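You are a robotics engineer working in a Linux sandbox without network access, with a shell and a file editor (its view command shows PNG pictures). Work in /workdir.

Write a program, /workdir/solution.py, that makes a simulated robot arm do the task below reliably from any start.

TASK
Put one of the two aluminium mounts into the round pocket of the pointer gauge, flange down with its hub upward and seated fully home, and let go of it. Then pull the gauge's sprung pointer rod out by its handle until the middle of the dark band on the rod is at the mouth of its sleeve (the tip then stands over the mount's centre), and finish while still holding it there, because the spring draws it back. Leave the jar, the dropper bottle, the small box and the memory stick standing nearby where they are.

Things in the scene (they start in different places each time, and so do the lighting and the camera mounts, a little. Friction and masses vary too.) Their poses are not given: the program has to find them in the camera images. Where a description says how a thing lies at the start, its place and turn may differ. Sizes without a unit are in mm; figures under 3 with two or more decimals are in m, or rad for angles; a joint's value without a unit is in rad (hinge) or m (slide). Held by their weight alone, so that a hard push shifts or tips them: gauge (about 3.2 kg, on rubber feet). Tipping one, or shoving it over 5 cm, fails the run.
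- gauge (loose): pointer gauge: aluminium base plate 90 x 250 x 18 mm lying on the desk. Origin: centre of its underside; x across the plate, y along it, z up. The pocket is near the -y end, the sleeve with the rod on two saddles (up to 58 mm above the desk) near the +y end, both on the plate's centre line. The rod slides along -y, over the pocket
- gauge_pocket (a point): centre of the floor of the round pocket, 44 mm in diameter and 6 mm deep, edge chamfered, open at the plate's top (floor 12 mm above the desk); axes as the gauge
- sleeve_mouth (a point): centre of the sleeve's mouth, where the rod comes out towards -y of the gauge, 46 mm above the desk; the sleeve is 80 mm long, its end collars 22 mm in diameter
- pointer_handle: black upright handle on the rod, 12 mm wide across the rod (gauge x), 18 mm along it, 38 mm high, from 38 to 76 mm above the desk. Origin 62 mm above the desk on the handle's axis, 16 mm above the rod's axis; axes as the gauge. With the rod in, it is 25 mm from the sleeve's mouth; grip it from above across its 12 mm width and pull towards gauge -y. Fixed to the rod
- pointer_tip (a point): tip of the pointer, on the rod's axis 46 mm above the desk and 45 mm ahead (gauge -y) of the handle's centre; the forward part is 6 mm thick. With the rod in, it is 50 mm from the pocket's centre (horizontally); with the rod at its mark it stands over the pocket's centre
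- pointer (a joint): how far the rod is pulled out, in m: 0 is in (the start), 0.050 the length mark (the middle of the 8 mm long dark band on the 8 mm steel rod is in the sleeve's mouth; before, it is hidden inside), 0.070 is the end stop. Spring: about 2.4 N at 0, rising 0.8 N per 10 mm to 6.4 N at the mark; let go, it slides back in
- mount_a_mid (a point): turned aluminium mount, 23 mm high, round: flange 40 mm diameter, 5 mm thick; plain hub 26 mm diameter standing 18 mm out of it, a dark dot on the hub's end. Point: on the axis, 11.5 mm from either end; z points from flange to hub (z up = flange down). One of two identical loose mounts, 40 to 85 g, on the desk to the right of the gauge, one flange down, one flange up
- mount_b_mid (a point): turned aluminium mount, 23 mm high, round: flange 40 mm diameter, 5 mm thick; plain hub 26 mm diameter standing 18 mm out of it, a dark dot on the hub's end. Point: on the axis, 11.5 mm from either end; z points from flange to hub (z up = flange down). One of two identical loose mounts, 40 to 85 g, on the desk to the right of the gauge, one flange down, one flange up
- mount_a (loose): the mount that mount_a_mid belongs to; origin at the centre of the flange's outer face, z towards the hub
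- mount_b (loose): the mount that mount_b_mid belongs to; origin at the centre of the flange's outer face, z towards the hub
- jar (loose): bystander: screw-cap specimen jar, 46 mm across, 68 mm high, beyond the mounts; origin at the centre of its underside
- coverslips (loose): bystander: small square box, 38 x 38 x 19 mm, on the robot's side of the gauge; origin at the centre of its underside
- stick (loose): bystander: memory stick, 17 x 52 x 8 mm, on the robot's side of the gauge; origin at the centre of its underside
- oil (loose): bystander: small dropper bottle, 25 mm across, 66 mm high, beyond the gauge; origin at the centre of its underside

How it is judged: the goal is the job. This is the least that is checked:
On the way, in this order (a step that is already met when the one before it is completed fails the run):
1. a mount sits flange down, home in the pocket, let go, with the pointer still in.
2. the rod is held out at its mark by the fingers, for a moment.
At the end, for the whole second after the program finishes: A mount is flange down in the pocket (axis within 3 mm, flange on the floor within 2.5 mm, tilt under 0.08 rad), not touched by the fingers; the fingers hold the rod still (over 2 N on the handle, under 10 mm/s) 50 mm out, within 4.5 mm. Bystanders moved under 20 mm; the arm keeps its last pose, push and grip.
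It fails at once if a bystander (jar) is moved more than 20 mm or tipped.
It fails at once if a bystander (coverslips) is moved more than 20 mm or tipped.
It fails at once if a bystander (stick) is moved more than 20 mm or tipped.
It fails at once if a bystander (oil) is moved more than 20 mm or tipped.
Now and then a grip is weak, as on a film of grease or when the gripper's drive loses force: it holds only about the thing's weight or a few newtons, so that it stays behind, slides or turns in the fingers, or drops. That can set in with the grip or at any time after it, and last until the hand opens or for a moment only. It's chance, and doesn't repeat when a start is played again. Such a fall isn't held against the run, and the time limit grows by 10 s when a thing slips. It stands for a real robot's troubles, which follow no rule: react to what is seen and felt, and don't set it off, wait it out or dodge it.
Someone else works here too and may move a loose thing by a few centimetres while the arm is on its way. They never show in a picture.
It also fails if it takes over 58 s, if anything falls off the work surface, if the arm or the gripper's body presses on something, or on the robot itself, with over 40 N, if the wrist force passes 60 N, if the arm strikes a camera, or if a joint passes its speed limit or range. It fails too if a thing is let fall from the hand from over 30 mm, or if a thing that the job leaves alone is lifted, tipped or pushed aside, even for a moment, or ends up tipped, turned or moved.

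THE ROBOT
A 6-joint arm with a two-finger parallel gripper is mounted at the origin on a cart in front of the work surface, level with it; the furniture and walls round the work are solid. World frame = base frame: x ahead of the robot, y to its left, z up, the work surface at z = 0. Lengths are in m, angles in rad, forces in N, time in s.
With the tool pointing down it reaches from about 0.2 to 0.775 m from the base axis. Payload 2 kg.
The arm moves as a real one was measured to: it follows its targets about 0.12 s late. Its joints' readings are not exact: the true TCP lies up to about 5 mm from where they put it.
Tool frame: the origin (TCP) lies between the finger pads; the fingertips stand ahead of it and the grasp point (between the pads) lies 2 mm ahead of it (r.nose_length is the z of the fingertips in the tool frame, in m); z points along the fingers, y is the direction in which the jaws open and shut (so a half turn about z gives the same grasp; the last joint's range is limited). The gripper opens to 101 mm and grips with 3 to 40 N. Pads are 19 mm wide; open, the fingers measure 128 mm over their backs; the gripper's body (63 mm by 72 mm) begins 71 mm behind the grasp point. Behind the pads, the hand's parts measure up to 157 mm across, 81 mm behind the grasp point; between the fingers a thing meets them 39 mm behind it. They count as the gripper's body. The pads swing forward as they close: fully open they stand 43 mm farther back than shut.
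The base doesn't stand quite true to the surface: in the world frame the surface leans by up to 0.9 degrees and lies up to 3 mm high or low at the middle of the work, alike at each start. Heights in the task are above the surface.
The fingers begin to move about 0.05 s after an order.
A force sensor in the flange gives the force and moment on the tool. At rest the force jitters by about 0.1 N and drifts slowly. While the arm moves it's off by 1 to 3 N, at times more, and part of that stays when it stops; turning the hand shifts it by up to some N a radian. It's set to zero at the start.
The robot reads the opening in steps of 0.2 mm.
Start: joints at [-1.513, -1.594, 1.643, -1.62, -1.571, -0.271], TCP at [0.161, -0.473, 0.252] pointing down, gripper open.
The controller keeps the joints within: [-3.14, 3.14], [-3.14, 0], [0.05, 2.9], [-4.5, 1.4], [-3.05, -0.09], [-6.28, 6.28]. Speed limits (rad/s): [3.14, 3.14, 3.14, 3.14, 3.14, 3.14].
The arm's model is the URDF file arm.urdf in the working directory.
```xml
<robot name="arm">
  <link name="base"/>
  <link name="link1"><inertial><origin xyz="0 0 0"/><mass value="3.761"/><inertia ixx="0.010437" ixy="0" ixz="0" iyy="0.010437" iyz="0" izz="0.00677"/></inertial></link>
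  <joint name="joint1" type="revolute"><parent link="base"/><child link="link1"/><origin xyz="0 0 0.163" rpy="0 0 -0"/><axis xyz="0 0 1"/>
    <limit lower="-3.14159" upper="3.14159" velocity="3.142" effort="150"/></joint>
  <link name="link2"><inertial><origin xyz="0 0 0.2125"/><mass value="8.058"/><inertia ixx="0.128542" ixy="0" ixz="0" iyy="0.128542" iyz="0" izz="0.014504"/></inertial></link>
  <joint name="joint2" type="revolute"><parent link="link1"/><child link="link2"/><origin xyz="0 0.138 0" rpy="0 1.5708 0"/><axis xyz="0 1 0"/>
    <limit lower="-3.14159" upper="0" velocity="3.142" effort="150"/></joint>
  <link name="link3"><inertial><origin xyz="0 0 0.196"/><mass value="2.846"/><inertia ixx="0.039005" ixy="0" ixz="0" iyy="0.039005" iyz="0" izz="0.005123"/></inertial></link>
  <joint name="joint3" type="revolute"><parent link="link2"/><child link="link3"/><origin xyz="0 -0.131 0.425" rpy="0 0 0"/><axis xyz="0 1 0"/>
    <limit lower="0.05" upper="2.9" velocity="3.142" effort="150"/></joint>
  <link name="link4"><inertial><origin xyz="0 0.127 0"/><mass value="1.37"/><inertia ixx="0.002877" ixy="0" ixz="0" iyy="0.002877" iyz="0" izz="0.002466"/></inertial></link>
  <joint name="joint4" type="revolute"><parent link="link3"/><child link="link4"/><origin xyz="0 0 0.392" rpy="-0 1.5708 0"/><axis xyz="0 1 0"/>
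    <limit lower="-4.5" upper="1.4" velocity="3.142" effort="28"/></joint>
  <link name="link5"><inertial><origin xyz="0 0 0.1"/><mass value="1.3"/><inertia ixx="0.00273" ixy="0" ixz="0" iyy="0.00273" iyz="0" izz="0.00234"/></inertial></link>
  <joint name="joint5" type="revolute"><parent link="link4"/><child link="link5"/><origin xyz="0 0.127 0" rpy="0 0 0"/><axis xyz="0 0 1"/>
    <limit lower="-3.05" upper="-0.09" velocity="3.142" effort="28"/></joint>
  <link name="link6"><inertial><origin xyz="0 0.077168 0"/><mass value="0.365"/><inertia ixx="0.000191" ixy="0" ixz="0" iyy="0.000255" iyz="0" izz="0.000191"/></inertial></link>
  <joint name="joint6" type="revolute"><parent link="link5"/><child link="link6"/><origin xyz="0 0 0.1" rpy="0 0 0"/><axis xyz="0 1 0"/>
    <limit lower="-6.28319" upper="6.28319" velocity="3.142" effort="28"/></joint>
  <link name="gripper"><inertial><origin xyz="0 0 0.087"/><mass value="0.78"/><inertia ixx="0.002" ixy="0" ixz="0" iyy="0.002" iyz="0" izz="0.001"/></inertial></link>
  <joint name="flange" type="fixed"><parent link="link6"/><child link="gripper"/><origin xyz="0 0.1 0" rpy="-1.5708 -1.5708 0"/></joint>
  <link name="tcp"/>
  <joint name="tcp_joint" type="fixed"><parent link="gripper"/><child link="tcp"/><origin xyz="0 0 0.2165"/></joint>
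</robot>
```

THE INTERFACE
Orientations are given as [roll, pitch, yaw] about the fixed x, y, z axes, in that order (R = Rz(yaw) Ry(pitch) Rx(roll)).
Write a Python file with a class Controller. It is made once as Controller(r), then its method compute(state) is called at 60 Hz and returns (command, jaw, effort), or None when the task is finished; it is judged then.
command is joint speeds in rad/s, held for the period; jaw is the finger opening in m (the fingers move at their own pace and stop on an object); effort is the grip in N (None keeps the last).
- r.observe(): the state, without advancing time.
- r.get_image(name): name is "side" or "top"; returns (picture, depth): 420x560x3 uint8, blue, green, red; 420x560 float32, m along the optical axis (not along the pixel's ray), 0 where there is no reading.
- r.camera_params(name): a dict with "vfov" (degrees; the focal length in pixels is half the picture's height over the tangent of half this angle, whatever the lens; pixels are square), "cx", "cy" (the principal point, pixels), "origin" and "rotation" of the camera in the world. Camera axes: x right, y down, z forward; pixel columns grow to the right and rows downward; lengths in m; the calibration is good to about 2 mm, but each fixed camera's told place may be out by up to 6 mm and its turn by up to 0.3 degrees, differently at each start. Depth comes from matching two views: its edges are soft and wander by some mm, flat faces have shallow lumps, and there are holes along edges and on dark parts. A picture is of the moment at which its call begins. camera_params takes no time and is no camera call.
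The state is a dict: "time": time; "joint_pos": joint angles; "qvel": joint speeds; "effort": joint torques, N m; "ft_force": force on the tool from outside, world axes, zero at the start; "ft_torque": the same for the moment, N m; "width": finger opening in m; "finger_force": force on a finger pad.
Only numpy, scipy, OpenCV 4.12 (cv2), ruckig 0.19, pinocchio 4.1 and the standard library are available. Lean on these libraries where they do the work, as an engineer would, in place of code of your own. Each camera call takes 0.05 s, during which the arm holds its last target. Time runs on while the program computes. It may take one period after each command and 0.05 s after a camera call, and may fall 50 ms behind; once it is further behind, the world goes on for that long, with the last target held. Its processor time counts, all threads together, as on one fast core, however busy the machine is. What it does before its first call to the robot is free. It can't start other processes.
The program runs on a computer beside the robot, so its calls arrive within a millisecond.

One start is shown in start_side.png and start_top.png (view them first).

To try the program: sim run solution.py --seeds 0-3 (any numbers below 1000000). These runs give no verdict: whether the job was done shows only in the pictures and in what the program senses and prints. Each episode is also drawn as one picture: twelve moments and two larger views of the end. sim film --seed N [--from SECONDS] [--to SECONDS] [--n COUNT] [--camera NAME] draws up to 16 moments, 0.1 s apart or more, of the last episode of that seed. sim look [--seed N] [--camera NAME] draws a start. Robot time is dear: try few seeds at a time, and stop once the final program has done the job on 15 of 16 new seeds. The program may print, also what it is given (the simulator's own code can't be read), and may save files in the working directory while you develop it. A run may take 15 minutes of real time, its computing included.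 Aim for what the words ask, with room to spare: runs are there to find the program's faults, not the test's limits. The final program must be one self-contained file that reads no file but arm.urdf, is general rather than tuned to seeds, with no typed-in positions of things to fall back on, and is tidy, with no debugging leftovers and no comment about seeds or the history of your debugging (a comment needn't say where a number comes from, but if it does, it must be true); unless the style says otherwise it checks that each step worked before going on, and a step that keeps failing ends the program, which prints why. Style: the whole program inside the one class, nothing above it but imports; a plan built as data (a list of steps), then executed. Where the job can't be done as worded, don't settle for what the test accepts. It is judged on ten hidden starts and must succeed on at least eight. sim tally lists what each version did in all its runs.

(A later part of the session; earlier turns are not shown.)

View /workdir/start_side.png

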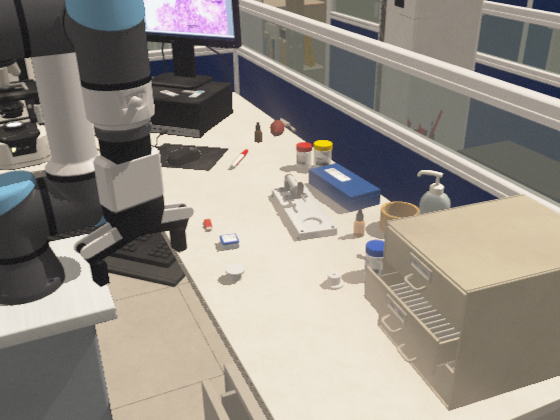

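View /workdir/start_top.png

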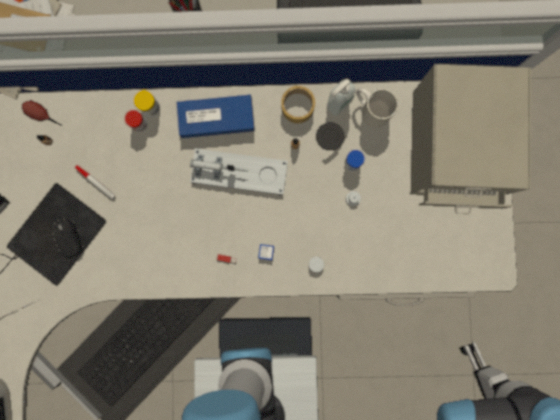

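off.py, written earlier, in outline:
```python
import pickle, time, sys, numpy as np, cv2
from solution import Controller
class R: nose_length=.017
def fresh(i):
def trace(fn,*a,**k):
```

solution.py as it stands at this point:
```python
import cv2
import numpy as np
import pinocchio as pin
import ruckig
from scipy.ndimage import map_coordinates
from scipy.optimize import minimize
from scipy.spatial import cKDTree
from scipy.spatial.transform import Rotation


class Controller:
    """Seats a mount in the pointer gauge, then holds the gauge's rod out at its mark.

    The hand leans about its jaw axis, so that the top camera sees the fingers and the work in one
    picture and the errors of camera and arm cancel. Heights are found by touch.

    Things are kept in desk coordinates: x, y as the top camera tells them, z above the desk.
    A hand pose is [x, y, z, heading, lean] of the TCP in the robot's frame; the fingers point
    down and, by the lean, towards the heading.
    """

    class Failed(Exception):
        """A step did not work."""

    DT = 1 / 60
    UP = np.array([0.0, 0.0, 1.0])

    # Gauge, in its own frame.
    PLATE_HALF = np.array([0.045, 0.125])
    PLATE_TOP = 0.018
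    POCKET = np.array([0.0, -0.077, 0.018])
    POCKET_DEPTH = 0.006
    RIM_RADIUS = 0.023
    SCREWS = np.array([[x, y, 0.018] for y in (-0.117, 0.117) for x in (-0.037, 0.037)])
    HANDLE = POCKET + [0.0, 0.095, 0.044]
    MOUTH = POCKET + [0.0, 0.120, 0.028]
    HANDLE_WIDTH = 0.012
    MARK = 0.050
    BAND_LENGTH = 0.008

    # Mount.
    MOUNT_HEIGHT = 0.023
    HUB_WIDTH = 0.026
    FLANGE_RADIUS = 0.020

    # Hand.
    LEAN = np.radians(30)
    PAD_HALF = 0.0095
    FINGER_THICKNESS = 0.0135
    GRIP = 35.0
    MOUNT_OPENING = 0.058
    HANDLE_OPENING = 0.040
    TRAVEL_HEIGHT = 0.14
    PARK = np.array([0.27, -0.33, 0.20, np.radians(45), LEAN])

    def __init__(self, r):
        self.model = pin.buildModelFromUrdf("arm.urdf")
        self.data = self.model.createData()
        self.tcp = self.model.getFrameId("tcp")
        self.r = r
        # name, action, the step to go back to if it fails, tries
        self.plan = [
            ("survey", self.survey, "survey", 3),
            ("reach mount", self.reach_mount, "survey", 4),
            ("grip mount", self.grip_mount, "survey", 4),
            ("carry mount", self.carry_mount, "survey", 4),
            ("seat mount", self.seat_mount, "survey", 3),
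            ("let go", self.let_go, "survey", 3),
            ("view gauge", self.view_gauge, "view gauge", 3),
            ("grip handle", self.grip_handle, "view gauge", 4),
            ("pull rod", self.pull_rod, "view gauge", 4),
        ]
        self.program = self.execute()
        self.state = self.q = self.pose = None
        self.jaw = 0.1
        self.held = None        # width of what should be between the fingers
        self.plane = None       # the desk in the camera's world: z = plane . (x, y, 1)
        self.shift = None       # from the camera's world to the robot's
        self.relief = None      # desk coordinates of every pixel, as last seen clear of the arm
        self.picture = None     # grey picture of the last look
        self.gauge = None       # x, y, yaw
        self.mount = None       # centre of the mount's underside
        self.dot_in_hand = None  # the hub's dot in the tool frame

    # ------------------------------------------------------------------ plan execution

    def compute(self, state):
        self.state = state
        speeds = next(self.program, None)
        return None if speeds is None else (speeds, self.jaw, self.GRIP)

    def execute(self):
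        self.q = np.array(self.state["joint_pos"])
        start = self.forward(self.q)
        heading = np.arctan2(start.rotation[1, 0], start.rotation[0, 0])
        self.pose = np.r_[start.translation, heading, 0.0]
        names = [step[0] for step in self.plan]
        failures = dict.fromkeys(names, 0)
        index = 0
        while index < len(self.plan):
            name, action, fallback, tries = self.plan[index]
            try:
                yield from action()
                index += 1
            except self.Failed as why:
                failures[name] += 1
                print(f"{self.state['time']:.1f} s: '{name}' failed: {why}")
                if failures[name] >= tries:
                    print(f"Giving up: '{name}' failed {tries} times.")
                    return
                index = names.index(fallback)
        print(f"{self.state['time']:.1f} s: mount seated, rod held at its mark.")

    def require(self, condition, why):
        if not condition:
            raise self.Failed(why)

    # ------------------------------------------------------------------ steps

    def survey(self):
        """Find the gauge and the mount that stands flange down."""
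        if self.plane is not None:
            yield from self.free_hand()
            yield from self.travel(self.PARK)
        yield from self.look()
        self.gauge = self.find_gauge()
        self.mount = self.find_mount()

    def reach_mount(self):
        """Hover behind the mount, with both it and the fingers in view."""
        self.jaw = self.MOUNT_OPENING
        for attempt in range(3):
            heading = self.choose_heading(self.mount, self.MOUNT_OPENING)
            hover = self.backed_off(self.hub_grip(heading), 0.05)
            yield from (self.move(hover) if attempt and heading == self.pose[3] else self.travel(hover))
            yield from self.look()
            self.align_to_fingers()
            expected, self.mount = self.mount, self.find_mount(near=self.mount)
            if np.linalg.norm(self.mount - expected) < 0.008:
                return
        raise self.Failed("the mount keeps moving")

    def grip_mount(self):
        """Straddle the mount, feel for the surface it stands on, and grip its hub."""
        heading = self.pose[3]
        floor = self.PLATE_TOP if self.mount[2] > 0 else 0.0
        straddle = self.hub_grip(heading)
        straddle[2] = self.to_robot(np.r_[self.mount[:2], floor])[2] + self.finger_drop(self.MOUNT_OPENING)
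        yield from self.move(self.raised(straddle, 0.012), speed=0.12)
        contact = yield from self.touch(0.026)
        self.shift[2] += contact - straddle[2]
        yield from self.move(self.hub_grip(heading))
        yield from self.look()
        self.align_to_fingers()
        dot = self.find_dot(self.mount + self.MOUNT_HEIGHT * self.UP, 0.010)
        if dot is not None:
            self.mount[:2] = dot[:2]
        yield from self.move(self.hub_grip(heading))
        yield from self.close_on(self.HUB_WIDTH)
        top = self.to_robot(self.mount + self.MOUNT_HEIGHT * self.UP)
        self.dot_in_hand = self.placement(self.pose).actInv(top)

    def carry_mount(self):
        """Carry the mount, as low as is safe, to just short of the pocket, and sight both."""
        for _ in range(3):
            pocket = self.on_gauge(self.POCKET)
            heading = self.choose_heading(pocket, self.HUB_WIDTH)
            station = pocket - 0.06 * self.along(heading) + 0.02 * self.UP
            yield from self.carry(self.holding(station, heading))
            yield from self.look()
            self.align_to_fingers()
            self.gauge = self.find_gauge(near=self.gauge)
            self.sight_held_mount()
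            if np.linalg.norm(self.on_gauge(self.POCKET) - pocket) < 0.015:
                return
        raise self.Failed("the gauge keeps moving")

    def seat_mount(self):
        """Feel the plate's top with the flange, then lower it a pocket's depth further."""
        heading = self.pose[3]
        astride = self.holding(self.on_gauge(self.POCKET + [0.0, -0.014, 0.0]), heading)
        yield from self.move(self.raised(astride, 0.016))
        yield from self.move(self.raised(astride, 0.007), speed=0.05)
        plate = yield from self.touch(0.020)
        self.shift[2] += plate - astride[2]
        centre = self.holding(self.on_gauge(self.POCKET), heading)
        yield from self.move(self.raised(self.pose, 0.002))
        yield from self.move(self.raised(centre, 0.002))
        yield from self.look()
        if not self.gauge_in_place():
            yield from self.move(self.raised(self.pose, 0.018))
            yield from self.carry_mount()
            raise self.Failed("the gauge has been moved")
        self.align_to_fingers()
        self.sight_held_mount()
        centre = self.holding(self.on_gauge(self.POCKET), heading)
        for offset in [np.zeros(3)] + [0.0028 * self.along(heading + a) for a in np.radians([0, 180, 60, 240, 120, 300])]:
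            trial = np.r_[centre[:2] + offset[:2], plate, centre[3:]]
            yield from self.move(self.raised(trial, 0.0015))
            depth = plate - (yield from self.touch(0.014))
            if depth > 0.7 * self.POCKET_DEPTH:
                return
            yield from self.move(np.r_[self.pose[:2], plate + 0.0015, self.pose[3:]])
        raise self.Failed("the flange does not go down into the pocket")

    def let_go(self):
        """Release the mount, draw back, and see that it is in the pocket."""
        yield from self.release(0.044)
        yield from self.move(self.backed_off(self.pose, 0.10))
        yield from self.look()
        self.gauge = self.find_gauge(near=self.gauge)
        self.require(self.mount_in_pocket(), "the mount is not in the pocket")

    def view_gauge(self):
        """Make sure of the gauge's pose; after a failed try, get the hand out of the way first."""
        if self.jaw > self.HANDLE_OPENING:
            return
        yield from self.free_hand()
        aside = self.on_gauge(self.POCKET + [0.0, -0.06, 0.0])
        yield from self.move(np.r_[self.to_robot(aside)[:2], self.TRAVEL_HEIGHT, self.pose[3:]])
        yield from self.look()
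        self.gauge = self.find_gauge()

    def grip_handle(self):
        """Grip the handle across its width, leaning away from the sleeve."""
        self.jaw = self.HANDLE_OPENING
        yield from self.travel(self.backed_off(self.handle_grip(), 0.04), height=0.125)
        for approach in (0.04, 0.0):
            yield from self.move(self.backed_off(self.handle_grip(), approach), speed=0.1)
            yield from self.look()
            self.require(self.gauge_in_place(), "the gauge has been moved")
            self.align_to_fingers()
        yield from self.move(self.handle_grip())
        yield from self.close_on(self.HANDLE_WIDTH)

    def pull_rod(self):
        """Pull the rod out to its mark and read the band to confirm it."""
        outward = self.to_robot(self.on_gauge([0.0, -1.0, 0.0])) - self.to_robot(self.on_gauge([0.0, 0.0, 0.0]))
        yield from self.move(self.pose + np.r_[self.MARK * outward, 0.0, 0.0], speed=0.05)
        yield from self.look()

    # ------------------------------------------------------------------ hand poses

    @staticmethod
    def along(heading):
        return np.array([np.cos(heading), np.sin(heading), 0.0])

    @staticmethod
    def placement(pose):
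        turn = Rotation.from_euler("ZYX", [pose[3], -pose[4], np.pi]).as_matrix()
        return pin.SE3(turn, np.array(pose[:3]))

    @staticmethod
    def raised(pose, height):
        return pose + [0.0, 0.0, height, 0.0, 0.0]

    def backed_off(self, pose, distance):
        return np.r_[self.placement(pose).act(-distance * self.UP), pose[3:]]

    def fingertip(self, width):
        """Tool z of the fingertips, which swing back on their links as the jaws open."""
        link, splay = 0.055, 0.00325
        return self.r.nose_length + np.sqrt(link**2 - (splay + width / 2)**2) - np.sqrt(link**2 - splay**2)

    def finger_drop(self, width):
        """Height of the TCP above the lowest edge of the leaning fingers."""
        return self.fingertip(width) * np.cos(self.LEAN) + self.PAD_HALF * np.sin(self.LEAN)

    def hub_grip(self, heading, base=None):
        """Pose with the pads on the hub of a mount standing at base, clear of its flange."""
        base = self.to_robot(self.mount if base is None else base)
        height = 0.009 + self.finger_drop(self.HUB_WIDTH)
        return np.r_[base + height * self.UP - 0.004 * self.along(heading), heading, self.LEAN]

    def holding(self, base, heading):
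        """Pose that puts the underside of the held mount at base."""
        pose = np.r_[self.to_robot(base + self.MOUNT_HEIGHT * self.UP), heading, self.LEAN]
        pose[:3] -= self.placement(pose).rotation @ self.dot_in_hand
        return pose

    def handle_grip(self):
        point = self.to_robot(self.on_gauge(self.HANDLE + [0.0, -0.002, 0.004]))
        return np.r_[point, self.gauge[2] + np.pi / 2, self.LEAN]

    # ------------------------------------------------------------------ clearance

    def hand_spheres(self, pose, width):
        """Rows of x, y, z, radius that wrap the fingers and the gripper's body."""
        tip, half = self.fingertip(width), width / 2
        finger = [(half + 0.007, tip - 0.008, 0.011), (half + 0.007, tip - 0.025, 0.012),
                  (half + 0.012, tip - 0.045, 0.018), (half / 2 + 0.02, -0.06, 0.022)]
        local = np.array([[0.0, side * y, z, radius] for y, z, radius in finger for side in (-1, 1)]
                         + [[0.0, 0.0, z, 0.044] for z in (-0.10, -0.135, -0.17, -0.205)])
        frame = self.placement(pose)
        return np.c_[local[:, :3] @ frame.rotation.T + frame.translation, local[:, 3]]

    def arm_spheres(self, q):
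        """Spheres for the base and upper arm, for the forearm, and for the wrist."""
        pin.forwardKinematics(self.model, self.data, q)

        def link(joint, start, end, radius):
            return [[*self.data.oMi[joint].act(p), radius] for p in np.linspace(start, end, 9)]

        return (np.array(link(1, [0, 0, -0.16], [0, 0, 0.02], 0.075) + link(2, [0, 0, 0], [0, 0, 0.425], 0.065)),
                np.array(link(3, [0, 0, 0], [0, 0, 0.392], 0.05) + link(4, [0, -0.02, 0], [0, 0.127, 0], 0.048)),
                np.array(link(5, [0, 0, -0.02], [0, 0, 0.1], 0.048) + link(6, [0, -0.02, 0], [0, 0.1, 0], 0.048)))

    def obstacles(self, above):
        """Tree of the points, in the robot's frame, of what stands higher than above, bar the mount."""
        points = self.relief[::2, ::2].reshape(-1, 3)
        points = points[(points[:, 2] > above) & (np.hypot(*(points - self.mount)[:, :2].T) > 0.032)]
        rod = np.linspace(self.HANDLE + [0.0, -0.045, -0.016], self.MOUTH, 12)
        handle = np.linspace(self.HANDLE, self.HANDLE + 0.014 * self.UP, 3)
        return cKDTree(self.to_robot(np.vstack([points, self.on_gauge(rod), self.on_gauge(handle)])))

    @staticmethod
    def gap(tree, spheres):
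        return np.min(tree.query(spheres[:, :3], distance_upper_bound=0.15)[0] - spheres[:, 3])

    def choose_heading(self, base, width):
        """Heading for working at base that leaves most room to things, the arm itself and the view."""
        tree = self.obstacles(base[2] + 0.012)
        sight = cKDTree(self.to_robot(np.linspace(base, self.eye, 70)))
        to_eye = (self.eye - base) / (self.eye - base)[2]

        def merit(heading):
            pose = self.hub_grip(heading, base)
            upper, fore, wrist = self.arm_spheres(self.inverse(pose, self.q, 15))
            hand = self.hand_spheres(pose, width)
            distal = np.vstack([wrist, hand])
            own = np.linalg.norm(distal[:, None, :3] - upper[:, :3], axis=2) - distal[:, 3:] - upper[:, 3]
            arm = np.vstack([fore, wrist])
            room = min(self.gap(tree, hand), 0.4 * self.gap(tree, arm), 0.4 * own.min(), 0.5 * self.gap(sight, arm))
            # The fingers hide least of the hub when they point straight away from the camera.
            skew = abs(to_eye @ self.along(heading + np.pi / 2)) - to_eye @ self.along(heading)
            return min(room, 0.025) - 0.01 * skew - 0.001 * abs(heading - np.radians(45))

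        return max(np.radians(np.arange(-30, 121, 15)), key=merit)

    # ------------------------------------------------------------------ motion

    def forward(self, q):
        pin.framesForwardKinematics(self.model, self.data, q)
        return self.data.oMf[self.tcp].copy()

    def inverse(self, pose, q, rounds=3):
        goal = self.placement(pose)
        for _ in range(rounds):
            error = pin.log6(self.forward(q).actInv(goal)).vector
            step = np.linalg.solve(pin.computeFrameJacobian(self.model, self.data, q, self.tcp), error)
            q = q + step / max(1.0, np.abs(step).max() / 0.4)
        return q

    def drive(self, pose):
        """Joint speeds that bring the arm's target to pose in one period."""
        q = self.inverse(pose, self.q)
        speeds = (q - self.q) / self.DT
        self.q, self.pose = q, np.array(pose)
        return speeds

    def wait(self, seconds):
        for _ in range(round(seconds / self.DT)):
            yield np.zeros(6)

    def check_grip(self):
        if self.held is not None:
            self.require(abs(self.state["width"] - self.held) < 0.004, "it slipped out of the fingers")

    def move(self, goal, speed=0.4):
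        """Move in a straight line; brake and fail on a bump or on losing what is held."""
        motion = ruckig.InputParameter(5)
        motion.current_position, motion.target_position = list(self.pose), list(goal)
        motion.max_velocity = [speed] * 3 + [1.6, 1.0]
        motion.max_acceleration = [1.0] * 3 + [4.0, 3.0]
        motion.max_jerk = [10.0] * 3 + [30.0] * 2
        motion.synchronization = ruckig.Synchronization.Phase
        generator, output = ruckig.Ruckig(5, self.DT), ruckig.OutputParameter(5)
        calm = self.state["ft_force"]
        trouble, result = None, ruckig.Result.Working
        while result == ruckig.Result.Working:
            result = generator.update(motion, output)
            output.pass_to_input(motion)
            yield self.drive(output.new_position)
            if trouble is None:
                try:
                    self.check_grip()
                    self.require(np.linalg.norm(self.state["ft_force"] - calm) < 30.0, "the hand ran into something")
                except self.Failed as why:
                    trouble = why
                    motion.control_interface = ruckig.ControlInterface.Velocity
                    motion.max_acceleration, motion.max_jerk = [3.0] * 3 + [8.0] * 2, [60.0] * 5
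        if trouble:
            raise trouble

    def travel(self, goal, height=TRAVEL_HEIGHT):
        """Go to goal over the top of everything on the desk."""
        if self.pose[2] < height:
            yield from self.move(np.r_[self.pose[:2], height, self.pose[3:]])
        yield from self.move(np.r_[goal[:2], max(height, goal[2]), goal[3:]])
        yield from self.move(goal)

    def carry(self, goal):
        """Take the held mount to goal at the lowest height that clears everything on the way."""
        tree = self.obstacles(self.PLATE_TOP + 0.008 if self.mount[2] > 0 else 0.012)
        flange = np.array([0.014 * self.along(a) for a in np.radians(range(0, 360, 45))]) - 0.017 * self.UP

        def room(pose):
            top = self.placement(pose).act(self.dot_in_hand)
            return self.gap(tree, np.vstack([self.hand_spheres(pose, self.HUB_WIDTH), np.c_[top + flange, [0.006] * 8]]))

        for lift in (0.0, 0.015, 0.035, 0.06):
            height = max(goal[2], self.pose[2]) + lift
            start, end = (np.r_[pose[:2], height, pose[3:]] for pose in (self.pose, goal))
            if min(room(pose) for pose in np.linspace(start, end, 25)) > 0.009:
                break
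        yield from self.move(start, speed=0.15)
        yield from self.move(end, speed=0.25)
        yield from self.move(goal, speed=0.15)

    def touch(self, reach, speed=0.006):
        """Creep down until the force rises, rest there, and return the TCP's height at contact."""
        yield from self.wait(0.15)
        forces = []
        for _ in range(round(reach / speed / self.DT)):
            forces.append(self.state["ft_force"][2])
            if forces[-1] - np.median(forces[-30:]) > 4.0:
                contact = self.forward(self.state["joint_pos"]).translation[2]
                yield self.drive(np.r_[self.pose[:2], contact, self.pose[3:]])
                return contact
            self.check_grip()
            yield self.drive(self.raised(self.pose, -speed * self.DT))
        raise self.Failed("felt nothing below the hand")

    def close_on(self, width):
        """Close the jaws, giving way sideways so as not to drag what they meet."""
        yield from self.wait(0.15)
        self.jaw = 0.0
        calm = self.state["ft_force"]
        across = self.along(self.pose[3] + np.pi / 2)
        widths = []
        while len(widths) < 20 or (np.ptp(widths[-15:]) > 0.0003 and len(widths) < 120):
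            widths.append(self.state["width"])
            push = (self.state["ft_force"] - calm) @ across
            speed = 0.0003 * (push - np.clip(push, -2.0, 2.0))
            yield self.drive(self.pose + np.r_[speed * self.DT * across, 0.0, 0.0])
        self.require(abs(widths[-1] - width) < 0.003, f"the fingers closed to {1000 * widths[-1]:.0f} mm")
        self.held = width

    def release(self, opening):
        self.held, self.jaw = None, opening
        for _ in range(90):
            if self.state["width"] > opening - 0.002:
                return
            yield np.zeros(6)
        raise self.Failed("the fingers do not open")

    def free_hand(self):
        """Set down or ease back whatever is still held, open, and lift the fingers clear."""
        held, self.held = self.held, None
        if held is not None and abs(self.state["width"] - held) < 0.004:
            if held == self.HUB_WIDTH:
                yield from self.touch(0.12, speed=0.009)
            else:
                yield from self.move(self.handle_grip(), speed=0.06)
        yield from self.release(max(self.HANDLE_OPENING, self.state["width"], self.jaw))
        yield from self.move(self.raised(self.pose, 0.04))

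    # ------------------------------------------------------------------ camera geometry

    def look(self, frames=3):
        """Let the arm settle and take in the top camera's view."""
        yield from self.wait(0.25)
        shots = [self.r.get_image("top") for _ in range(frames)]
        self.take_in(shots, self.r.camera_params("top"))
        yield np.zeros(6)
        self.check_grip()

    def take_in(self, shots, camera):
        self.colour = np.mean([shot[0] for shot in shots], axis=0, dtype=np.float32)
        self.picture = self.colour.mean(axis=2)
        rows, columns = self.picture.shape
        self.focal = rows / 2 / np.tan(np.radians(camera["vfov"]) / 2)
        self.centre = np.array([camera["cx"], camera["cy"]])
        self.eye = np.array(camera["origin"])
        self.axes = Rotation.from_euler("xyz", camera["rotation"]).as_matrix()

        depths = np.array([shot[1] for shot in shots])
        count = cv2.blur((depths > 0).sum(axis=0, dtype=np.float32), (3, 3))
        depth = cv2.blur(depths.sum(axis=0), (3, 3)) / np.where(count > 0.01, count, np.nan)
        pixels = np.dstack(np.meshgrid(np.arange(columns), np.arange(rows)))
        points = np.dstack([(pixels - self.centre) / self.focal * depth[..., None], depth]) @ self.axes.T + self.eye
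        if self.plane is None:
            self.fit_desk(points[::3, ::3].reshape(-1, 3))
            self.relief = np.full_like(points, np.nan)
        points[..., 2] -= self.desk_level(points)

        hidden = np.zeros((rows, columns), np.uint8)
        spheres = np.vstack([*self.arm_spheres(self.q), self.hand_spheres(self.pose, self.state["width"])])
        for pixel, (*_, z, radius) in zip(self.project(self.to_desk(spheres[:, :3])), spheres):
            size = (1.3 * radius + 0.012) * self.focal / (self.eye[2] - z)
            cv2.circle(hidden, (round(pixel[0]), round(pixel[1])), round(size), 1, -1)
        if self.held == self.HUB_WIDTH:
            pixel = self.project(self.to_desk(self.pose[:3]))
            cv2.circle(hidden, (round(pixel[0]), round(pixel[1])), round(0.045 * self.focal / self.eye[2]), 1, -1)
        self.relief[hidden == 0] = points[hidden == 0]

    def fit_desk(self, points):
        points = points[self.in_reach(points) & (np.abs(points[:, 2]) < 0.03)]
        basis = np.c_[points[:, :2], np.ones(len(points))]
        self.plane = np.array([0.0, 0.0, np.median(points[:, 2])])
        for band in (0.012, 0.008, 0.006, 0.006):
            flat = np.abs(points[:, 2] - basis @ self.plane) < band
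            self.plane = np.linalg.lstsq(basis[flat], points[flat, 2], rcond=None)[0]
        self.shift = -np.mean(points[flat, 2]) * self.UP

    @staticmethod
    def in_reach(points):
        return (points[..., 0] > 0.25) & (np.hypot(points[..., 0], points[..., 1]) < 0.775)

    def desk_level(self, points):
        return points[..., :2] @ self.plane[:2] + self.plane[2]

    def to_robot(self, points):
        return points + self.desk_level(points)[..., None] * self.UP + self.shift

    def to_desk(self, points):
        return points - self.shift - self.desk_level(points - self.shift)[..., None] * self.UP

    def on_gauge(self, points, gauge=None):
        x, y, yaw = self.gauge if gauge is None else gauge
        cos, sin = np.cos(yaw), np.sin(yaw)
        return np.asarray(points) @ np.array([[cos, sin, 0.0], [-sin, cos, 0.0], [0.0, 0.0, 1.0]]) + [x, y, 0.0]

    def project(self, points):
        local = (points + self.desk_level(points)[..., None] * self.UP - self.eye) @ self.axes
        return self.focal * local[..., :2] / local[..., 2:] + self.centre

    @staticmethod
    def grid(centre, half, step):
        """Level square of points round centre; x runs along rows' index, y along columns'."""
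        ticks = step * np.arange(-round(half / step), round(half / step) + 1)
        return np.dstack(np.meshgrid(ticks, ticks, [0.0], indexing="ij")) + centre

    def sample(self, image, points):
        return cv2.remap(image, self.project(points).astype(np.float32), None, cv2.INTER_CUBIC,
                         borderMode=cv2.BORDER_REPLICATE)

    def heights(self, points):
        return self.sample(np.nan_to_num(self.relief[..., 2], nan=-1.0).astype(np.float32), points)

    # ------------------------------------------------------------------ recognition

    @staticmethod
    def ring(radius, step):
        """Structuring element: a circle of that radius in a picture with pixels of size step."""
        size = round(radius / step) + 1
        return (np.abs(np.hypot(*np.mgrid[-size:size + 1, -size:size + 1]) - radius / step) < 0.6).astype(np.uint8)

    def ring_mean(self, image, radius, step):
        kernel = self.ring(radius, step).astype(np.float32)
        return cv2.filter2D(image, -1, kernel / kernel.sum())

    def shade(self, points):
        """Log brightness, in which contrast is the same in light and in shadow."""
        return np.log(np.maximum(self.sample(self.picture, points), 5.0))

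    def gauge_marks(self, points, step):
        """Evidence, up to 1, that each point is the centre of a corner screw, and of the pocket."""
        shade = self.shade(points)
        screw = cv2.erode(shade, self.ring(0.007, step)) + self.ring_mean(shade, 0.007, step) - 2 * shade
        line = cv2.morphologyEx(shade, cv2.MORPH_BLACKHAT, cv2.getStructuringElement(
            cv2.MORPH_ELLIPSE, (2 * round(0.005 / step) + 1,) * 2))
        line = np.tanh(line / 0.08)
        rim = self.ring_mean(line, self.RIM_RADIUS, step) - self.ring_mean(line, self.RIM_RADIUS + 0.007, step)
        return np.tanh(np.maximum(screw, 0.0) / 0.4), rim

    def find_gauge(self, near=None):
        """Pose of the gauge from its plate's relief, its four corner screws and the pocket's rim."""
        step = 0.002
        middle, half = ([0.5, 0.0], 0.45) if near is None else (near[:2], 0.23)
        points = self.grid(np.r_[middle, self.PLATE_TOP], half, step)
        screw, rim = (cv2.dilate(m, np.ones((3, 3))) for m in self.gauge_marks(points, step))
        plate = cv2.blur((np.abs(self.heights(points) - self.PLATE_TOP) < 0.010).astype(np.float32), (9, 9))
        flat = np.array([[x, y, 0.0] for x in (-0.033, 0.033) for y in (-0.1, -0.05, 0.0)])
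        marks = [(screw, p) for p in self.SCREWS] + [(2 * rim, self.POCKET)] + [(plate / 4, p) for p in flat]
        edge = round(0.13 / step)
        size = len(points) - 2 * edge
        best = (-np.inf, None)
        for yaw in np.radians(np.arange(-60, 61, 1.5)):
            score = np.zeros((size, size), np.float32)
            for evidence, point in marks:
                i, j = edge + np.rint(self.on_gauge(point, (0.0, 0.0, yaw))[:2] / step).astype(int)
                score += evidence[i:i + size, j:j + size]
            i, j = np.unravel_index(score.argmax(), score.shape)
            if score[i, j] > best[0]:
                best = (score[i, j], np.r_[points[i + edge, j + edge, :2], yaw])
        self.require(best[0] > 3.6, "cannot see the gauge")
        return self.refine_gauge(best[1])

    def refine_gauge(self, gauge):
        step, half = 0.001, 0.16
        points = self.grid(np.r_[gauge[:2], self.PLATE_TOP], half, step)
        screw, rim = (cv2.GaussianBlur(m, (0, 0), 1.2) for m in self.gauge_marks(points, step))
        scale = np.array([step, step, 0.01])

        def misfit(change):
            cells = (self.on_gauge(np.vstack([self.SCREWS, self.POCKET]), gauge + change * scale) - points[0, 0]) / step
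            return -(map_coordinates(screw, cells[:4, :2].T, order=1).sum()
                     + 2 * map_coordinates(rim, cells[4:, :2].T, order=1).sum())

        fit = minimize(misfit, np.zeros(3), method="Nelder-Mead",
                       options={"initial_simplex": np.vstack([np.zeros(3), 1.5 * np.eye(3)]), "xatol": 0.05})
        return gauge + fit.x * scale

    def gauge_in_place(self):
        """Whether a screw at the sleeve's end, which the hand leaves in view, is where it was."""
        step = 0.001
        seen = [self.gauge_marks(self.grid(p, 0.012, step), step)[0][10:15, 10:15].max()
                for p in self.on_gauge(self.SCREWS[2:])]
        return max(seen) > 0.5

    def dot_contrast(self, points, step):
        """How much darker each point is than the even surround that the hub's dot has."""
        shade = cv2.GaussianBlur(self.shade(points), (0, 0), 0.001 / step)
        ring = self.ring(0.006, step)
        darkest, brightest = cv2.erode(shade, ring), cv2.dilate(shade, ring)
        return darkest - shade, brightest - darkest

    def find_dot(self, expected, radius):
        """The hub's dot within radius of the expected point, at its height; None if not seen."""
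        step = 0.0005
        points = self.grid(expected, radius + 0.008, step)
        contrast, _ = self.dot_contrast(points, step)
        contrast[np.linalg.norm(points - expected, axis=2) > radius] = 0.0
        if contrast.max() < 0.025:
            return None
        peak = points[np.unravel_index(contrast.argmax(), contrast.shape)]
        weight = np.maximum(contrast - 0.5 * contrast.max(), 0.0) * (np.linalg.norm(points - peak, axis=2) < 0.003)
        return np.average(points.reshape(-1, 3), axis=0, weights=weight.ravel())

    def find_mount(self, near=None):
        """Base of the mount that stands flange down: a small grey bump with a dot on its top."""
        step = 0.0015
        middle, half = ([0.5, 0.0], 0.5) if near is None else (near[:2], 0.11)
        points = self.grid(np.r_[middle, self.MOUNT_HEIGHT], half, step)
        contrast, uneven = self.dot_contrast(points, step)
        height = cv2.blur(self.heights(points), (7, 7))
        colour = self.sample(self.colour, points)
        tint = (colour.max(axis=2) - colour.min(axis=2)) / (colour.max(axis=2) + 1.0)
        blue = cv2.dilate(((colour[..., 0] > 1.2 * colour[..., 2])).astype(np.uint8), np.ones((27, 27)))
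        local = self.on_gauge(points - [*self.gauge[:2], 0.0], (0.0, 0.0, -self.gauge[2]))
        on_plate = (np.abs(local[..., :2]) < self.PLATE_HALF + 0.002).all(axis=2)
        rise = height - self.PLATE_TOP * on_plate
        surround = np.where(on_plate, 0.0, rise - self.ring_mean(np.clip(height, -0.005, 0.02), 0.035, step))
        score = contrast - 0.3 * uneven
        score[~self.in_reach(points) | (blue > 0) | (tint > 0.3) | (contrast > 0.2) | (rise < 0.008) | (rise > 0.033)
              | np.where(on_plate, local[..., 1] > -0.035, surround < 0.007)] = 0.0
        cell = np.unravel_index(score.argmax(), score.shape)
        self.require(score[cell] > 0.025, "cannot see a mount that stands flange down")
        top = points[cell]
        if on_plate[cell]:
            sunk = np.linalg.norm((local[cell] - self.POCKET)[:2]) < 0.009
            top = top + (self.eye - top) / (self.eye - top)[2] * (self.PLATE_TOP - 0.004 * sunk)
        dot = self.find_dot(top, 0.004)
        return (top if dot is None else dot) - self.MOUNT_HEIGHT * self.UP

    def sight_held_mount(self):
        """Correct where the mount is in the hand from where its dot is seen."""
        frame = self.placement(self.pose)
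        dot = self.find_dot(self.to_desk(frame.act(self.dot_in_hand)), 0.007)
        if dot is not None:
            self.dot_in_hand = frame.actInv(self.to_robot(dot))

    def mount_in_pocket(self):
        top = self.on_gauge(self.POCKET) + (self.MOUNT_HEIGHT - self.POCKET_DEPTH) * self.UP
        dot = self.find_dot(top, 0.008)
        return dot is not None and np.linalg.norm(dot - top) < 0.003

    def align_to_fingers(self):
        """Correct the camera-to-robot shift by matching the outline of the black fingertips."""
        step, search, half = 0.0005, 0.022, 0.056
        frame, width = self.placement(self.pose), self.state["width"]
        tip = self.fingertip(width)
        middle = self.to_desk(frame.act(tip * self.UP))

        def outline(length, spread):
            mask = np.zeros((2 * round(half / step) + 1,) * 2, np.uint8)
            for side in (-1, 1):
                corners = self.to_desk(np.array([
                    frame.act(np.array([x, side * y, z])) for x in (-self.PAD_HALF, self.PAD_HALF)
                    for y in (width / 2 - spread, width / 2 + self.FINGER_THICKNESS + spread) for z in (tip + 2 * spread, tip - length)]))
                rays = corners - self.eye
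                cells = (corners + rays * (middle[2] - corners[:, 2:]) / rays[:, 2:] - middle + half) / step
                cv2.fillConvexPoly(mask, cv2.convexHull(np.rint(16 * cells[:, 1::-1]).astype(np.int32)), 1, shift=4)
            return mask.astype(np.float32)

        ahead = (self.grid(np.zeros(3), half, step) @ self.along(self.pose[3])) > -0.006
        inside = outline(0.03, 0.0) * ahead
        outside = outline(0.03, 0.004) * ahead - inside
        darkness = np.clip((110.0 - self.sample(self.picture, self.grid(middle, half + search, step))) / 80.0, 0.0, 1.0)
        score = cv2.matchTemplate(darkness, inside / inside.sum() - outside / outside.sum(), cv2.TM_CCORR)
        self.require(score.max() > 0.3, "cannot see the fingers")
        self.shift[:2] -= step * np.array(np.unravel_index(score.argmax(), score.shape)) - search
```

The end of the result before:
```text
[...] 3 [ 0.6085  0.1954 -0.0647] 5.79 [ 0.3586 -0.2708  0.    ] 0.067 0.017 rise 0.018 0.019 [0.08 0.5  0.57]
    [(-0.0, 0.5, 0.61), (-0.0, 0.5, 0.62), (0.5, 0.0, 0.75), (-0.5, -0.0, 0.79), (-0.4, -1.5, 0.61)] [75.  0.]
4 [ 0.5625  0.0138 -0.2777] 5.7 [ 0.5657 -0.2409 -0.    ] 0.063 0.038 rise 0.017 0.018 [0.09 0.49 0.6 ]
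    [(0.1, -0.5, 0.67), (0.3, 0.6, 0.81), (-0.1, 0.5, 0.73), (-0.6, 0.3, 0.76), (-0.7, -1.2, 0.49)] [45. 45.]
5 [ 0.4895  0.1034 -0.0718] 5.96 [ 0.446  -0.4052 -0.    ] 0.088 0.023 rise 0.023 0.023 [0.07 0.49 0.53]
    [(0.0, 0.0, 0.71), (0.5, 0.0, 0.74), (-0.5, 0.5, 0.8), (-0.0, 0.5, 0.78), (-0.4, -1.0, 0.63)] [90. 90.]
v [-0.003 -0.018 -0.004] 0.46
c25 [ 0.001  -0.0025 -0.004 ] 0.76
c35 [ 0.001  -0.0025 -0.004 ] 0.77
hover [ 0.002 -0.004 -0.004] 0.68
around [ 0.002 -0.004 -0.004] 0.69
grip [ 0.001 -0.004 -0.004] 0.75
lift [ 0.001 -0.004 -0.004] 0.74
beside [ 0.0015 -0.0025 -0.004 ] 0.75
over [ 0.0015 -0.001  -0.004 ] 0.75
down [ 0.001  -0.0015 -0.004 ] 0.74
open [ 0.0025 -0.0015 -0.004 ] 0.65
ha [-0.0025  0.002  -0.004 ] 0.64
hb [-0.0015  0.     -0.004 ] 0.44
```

```bash
cd /workdir; sed -i 's/-0.077, 0.018/-0.078, 0.018/' solution.py; cat > off2.py <<'E'
from off import *
cv2.setNumThreads(1)
for i in range(6):
    c,d=fresh(i); c.gauge=c.find_gauge(); c.mount,m=trace(c.find_mount); s=m['score'].copy()
    for k in range(4):
        ce=np.unravel_index(s.argmax(),s.shape)
        print(i,m['points'][ce][:2].round(3),*[f"{n}={m[n][ce]:.3f}" for n in('score','contrast','uneven','rise','surround','tint')])
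        cv2.circle(s,(int(ce[1]),int(ce[0])),6,0,-1)
    for base,w in((c.mount,.058),(c.on_gauge(c.POCKET),.026)):
        rows=[]
        def prof(f,e,a):
            if e=='return' and f.f_code.co_name=='merit':
                L=f.f_locals; sys.setprofile(None); rows.append([np.degrees(L['heading']),1e3*c.gap(L['tree'],L['hand']),1e3*c.gap(L['tree'],L['arm']),1e3*L['own'].min(),1e3*c.gap(L['sight'],L['arm'])]); sys.setprofile(prof)
        sys.setprofile(prof); c.choose_heading(base,w); sys.setprofile(None)
        print(base.round(2)); print(np.clip(np.array(rows).T,-999,999).astype(int))
E
OMP_NUM_THREADS=1 python3 off2.py;  OMP_NUM_THREADS=1 OPENBLAS_NUM_THREADS=1 OPENCV_FOR_THREADS_NUM=1 python3 off.py | head -3
```

```text
0 [ 0.452 -0.322] score=0.081 contrast=0.090 uneven=0.030 rise=0.022 surround=0.021 tint=0.008
0 [0.425 0.47 ] score=0.037 contrast=0.100 uneven=0.209 rise=0.020 surround=0.011 tint=0.035
0 [0.462 0.45 ] score=0.018 contrast=0.124 uneven=0.352 rise=0.022 surround=0.011 tint=0.175
0 [0.455 0.474] score=0.010 contrast=0.035 uneven=0.084 rise=0.031 surround=0.016 tint=0.072
[ 0.45 -0.32  0.  ]
[[-29 -14   0  14  29  45  59  75  90 105 119]
 [ 45  53  62  72  80  73  64  55  46  40  23]
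 [999 999 999 999 999 999 999  97  68  40  14]
 [135 144 161 186 212 234 250 258 259 259 259]
 [ 48  58  68  77  84  91  96  99  94  85  75]]
[ 0.61 -0.13  0.02]
[[-29 -14   0  14  29  45  59  75  90 105 119]
 [ 13  16  19  21  24  28  33  39  43  38  33]
 [999 999 999 999 999 999 999 999 999 999 999]
 [195 187 189 198 214 232 248 258 259 259 259]
 [ 35  35  37  41  48  55  63  70  70  61  57]]
1 [ 0.57 -0.32] score=0.068 contrast=0.073 uneven=0.020 rise=0.017 surround=0.018 tint=0.092
1 [0.461 0.464] score=0.064 contrast=0.178 uneven=0.380 rise=0.019 surround=0.008 tint=0.023
1 [ 0.001 -0.5  ] score=0.000 contrast=-0.122 uneven=0.079 rise=-1.000 surround=-0.995 tint=0.337
1 [ 0.001 -0.5  ] score=0.000 contrast=-0.122 uneven=0.079 rise=-1.000 surround=-0.995 tint=0.337
[ 0.57 -0.32 -0.  ]
[[-29 -14   0  14  29  45  59  75  90 105 119]
 [ 44  49  38  30  24  19   0 -22 -40 -40 -36]
 [999 999  99  79  57  33   8 -18 -44 -45 -42]
 [205 207 216 230 245 256 259 259 259 259 259]
 [ 28  39  51  63  74  83  92  98  97  94  89]]
[0.64 0.11 0.02]
[[-29 -14   0  14  29  45  59  75  90 105 119]
 [ 13  12  15  19  20  23  27  32  38  43  40]
 [999 999 999 999 999 999 999 999 999 999 999]
 [230 216 207 205 210 222 236 250 259 259 259]
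 [ 57  46  35  27  21  21  25  32  42  37  27]]
2 [ 0.566 -0.134] score=0.068 contrast=0.077 uneven=0.030 rise=0.022 surround=0.023 tint=0.050
2 [0.494 0.465] score=0.050 contrast=0.143 uneven=0.311 rise=0.020 surround=0.008 tint=0.136
2 [ 0.001 -0.5  ] score=0.000 contrast=0.010 uneven=0.250 rise=-1.000 surround=-0.995 tint=0.034
2 [ 0.001 -0.5  ] score=0.000 contrast=0.010 uneven=0.250 rise=-1.000 surround=-0.995 tint=0.034
[ 0.57 -0.13  0.  ]
[[-29 -14   0  14  29  45  59  75  90 105 119]
 [ 77  72  68  69  68  59  54  51  50  45  39]
 [999 999 999 999 999 999 999 999 999 999 101]
 [163 156 158 170 190 213 235 250 258 259 259]
 [ 39  40  44  48  54  61  67  73  75  64  57]]
[0.48 0.02 0.02]
[[-29 -14   0  14  29  45  59  75  90 105 119]
 [ 18  20  22  25  30  35  40  42  37  32  27]
 [999 999 999 999 999 999 999 999 999 999 999]
 [103  83  74  78  96 125 157 188 215 235 248]
 [ 64  61  58  55  53  51  51  51  53  47  27]]
3 [ 0.359 -0.27 ] score=0.067 contrast=0.075 uneven=0.025 rise=0.018 surround=0.019 tint=0.027
3 [0.444 0.498] score=0.017 contrast=0.041 uneven=0.080 rise=0.025 surround=0.010 tint=0.071
3 [0.497 0.5  ] score=0.016 contrast=0.044 uneven=0.095 rise=0.032 surround=0.018 tint=0.052
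3 [ 0.64  -0.254] score=0.009 contrast=0.014 uneven=0.017 rise=0.009 surround=0.008 tint=0.110
[ 0.36 -0.27  0.  ]
[[-29 -14   0  14  29  45  59  75  90 105 119]
 [129 138 999 999 999 999 999 999 999 999 999]
 [999 999 999 999 999 999 999 999 999 999 999]
 [ 44  61  87 122 156 188 214 232 244 252 254]
 [ 61  69  76  83  88  92  94  95  83  71  57]]
[0.6  0.12 0.02]
[[-29 -14   0  14  29  45  59  75  90 105 119]
 [ 13  17  20  21  25  30  35  40  42  37  32]
 [999 999 999 999 999 999 999 999 999 999 999]
 [212 197 186 182 188 201 220 238 253 259 259]
 [ 61  50  40  31  25  22  24  30  39  35  23]]
4 [ 0.566 -0.242] score=0.063 contrast=0.074 uneven=0.035 rise=0.017 surround=0.018 tint=0.036
4 [0.467 0.462] score=0.038 contrast=0.166 uneven=0.424 rise=0.023 surround=0.012 tint=0.190
4 [0.444 0.5  ] score=0.018 contrast=0.032 uneven=0.046 rise=0.026 surround=0.012 tint=0.081
4 [ 0.404 -0.207] score=0.002 contrast=0.019 uneven=0.055 rise=0.013 surround=0.010 tint=0.025
[ 0.57 -0.24 -0.  ]
[[-29 -14   0  14  29  45  59  75  90 105 119]
 [ 72  74  80  83  83  76  58  37  27  32  41]
 [999 999 999 999 999  80  52  26  13  16  29]
 [181 180 188 202 222 241 254 259 259 259 259]
 [ 33  39  47  56  65  74  81  87  85  78  73]]
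[ 0.54 -0.06  0.02]
[[-29 -14   0  14  29  45  59  75  90 105 119]
 [ 16  19  21  24  29  34  39  43  38  33  28]
 [999 999 999 999 999 999 999 999 999 999 999]
 [146 132 130 141 159 185 212 234 249 257 259]
 [ 50  48  47  47  49  52  56  60  65  50  39]]
5 [ 0.446 -0.405] score=0.088 contrast=0.095 uneven=0.022 rise=0.023 surround=0.023 tint=0.064
5 [0.45 0.48] score=0.023 contrast=0.044 uneven=0.067 rise=0.030 surround=0.018 tint=0.067
5 [ 0.347 -0.32 ] score=0.001 contrast=0.013 uneven=0.041 rise=0.010 surround=0.007 tint=0.057
5 [ 0.001 -0.5  ] score=0.000 contrast=-0.241 uneven=0.215 rise=-1.000 surround=-0.995 tint=0.366
[ 0.45 -0.41 -0.  ]
[[-29 -14   0  14  29  45  59  75  90 105 119]
 [ 70  65  60  59  62  54  47  38  31  24  17]
 [999 999 999 999 999 999 999  97  68  39  13]
 [172 183 201 222 241 254 259 259 259 259 259]
 [ 43  57  70  82  92 100 999 999 999 101  93]]
[0.48 0.03 0.02]
[[-29 -14   0  14  29  45  59  75  90 105 119]
 [ 13  17  20  21  25  30  35  40  42  37  32]
 [999 999 999 999 999 999 999 999 999 999 999]
 [111  91  81  84 101 130 160 191 217 237 250]
 [ 62  57  53  49  47  46  46  48  50  42  24]]
0 [ 0.6075 -0.0538 -0.0043] 6.4 [ 0.4526 -0.322   0.    ] 0.081 0.037 rise 0.022 0.021 [0.06 0.5  0.62]
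    [(0.5, 0.5, 0.79), (0.5, 0.0, 0.84), (-0.5, -0.0, 0.72), (0.0, 0.0, 0.88), (-0.5, 0.5, 0.73)] [ 90. 120.]
1 [0.6164 0.1862 0.3144] 5.99 [ 0.5703 -0.3196 -0.    ] 0.068 0.064 rise 0.017 0.018 [0.1  0.45 0.59]
```

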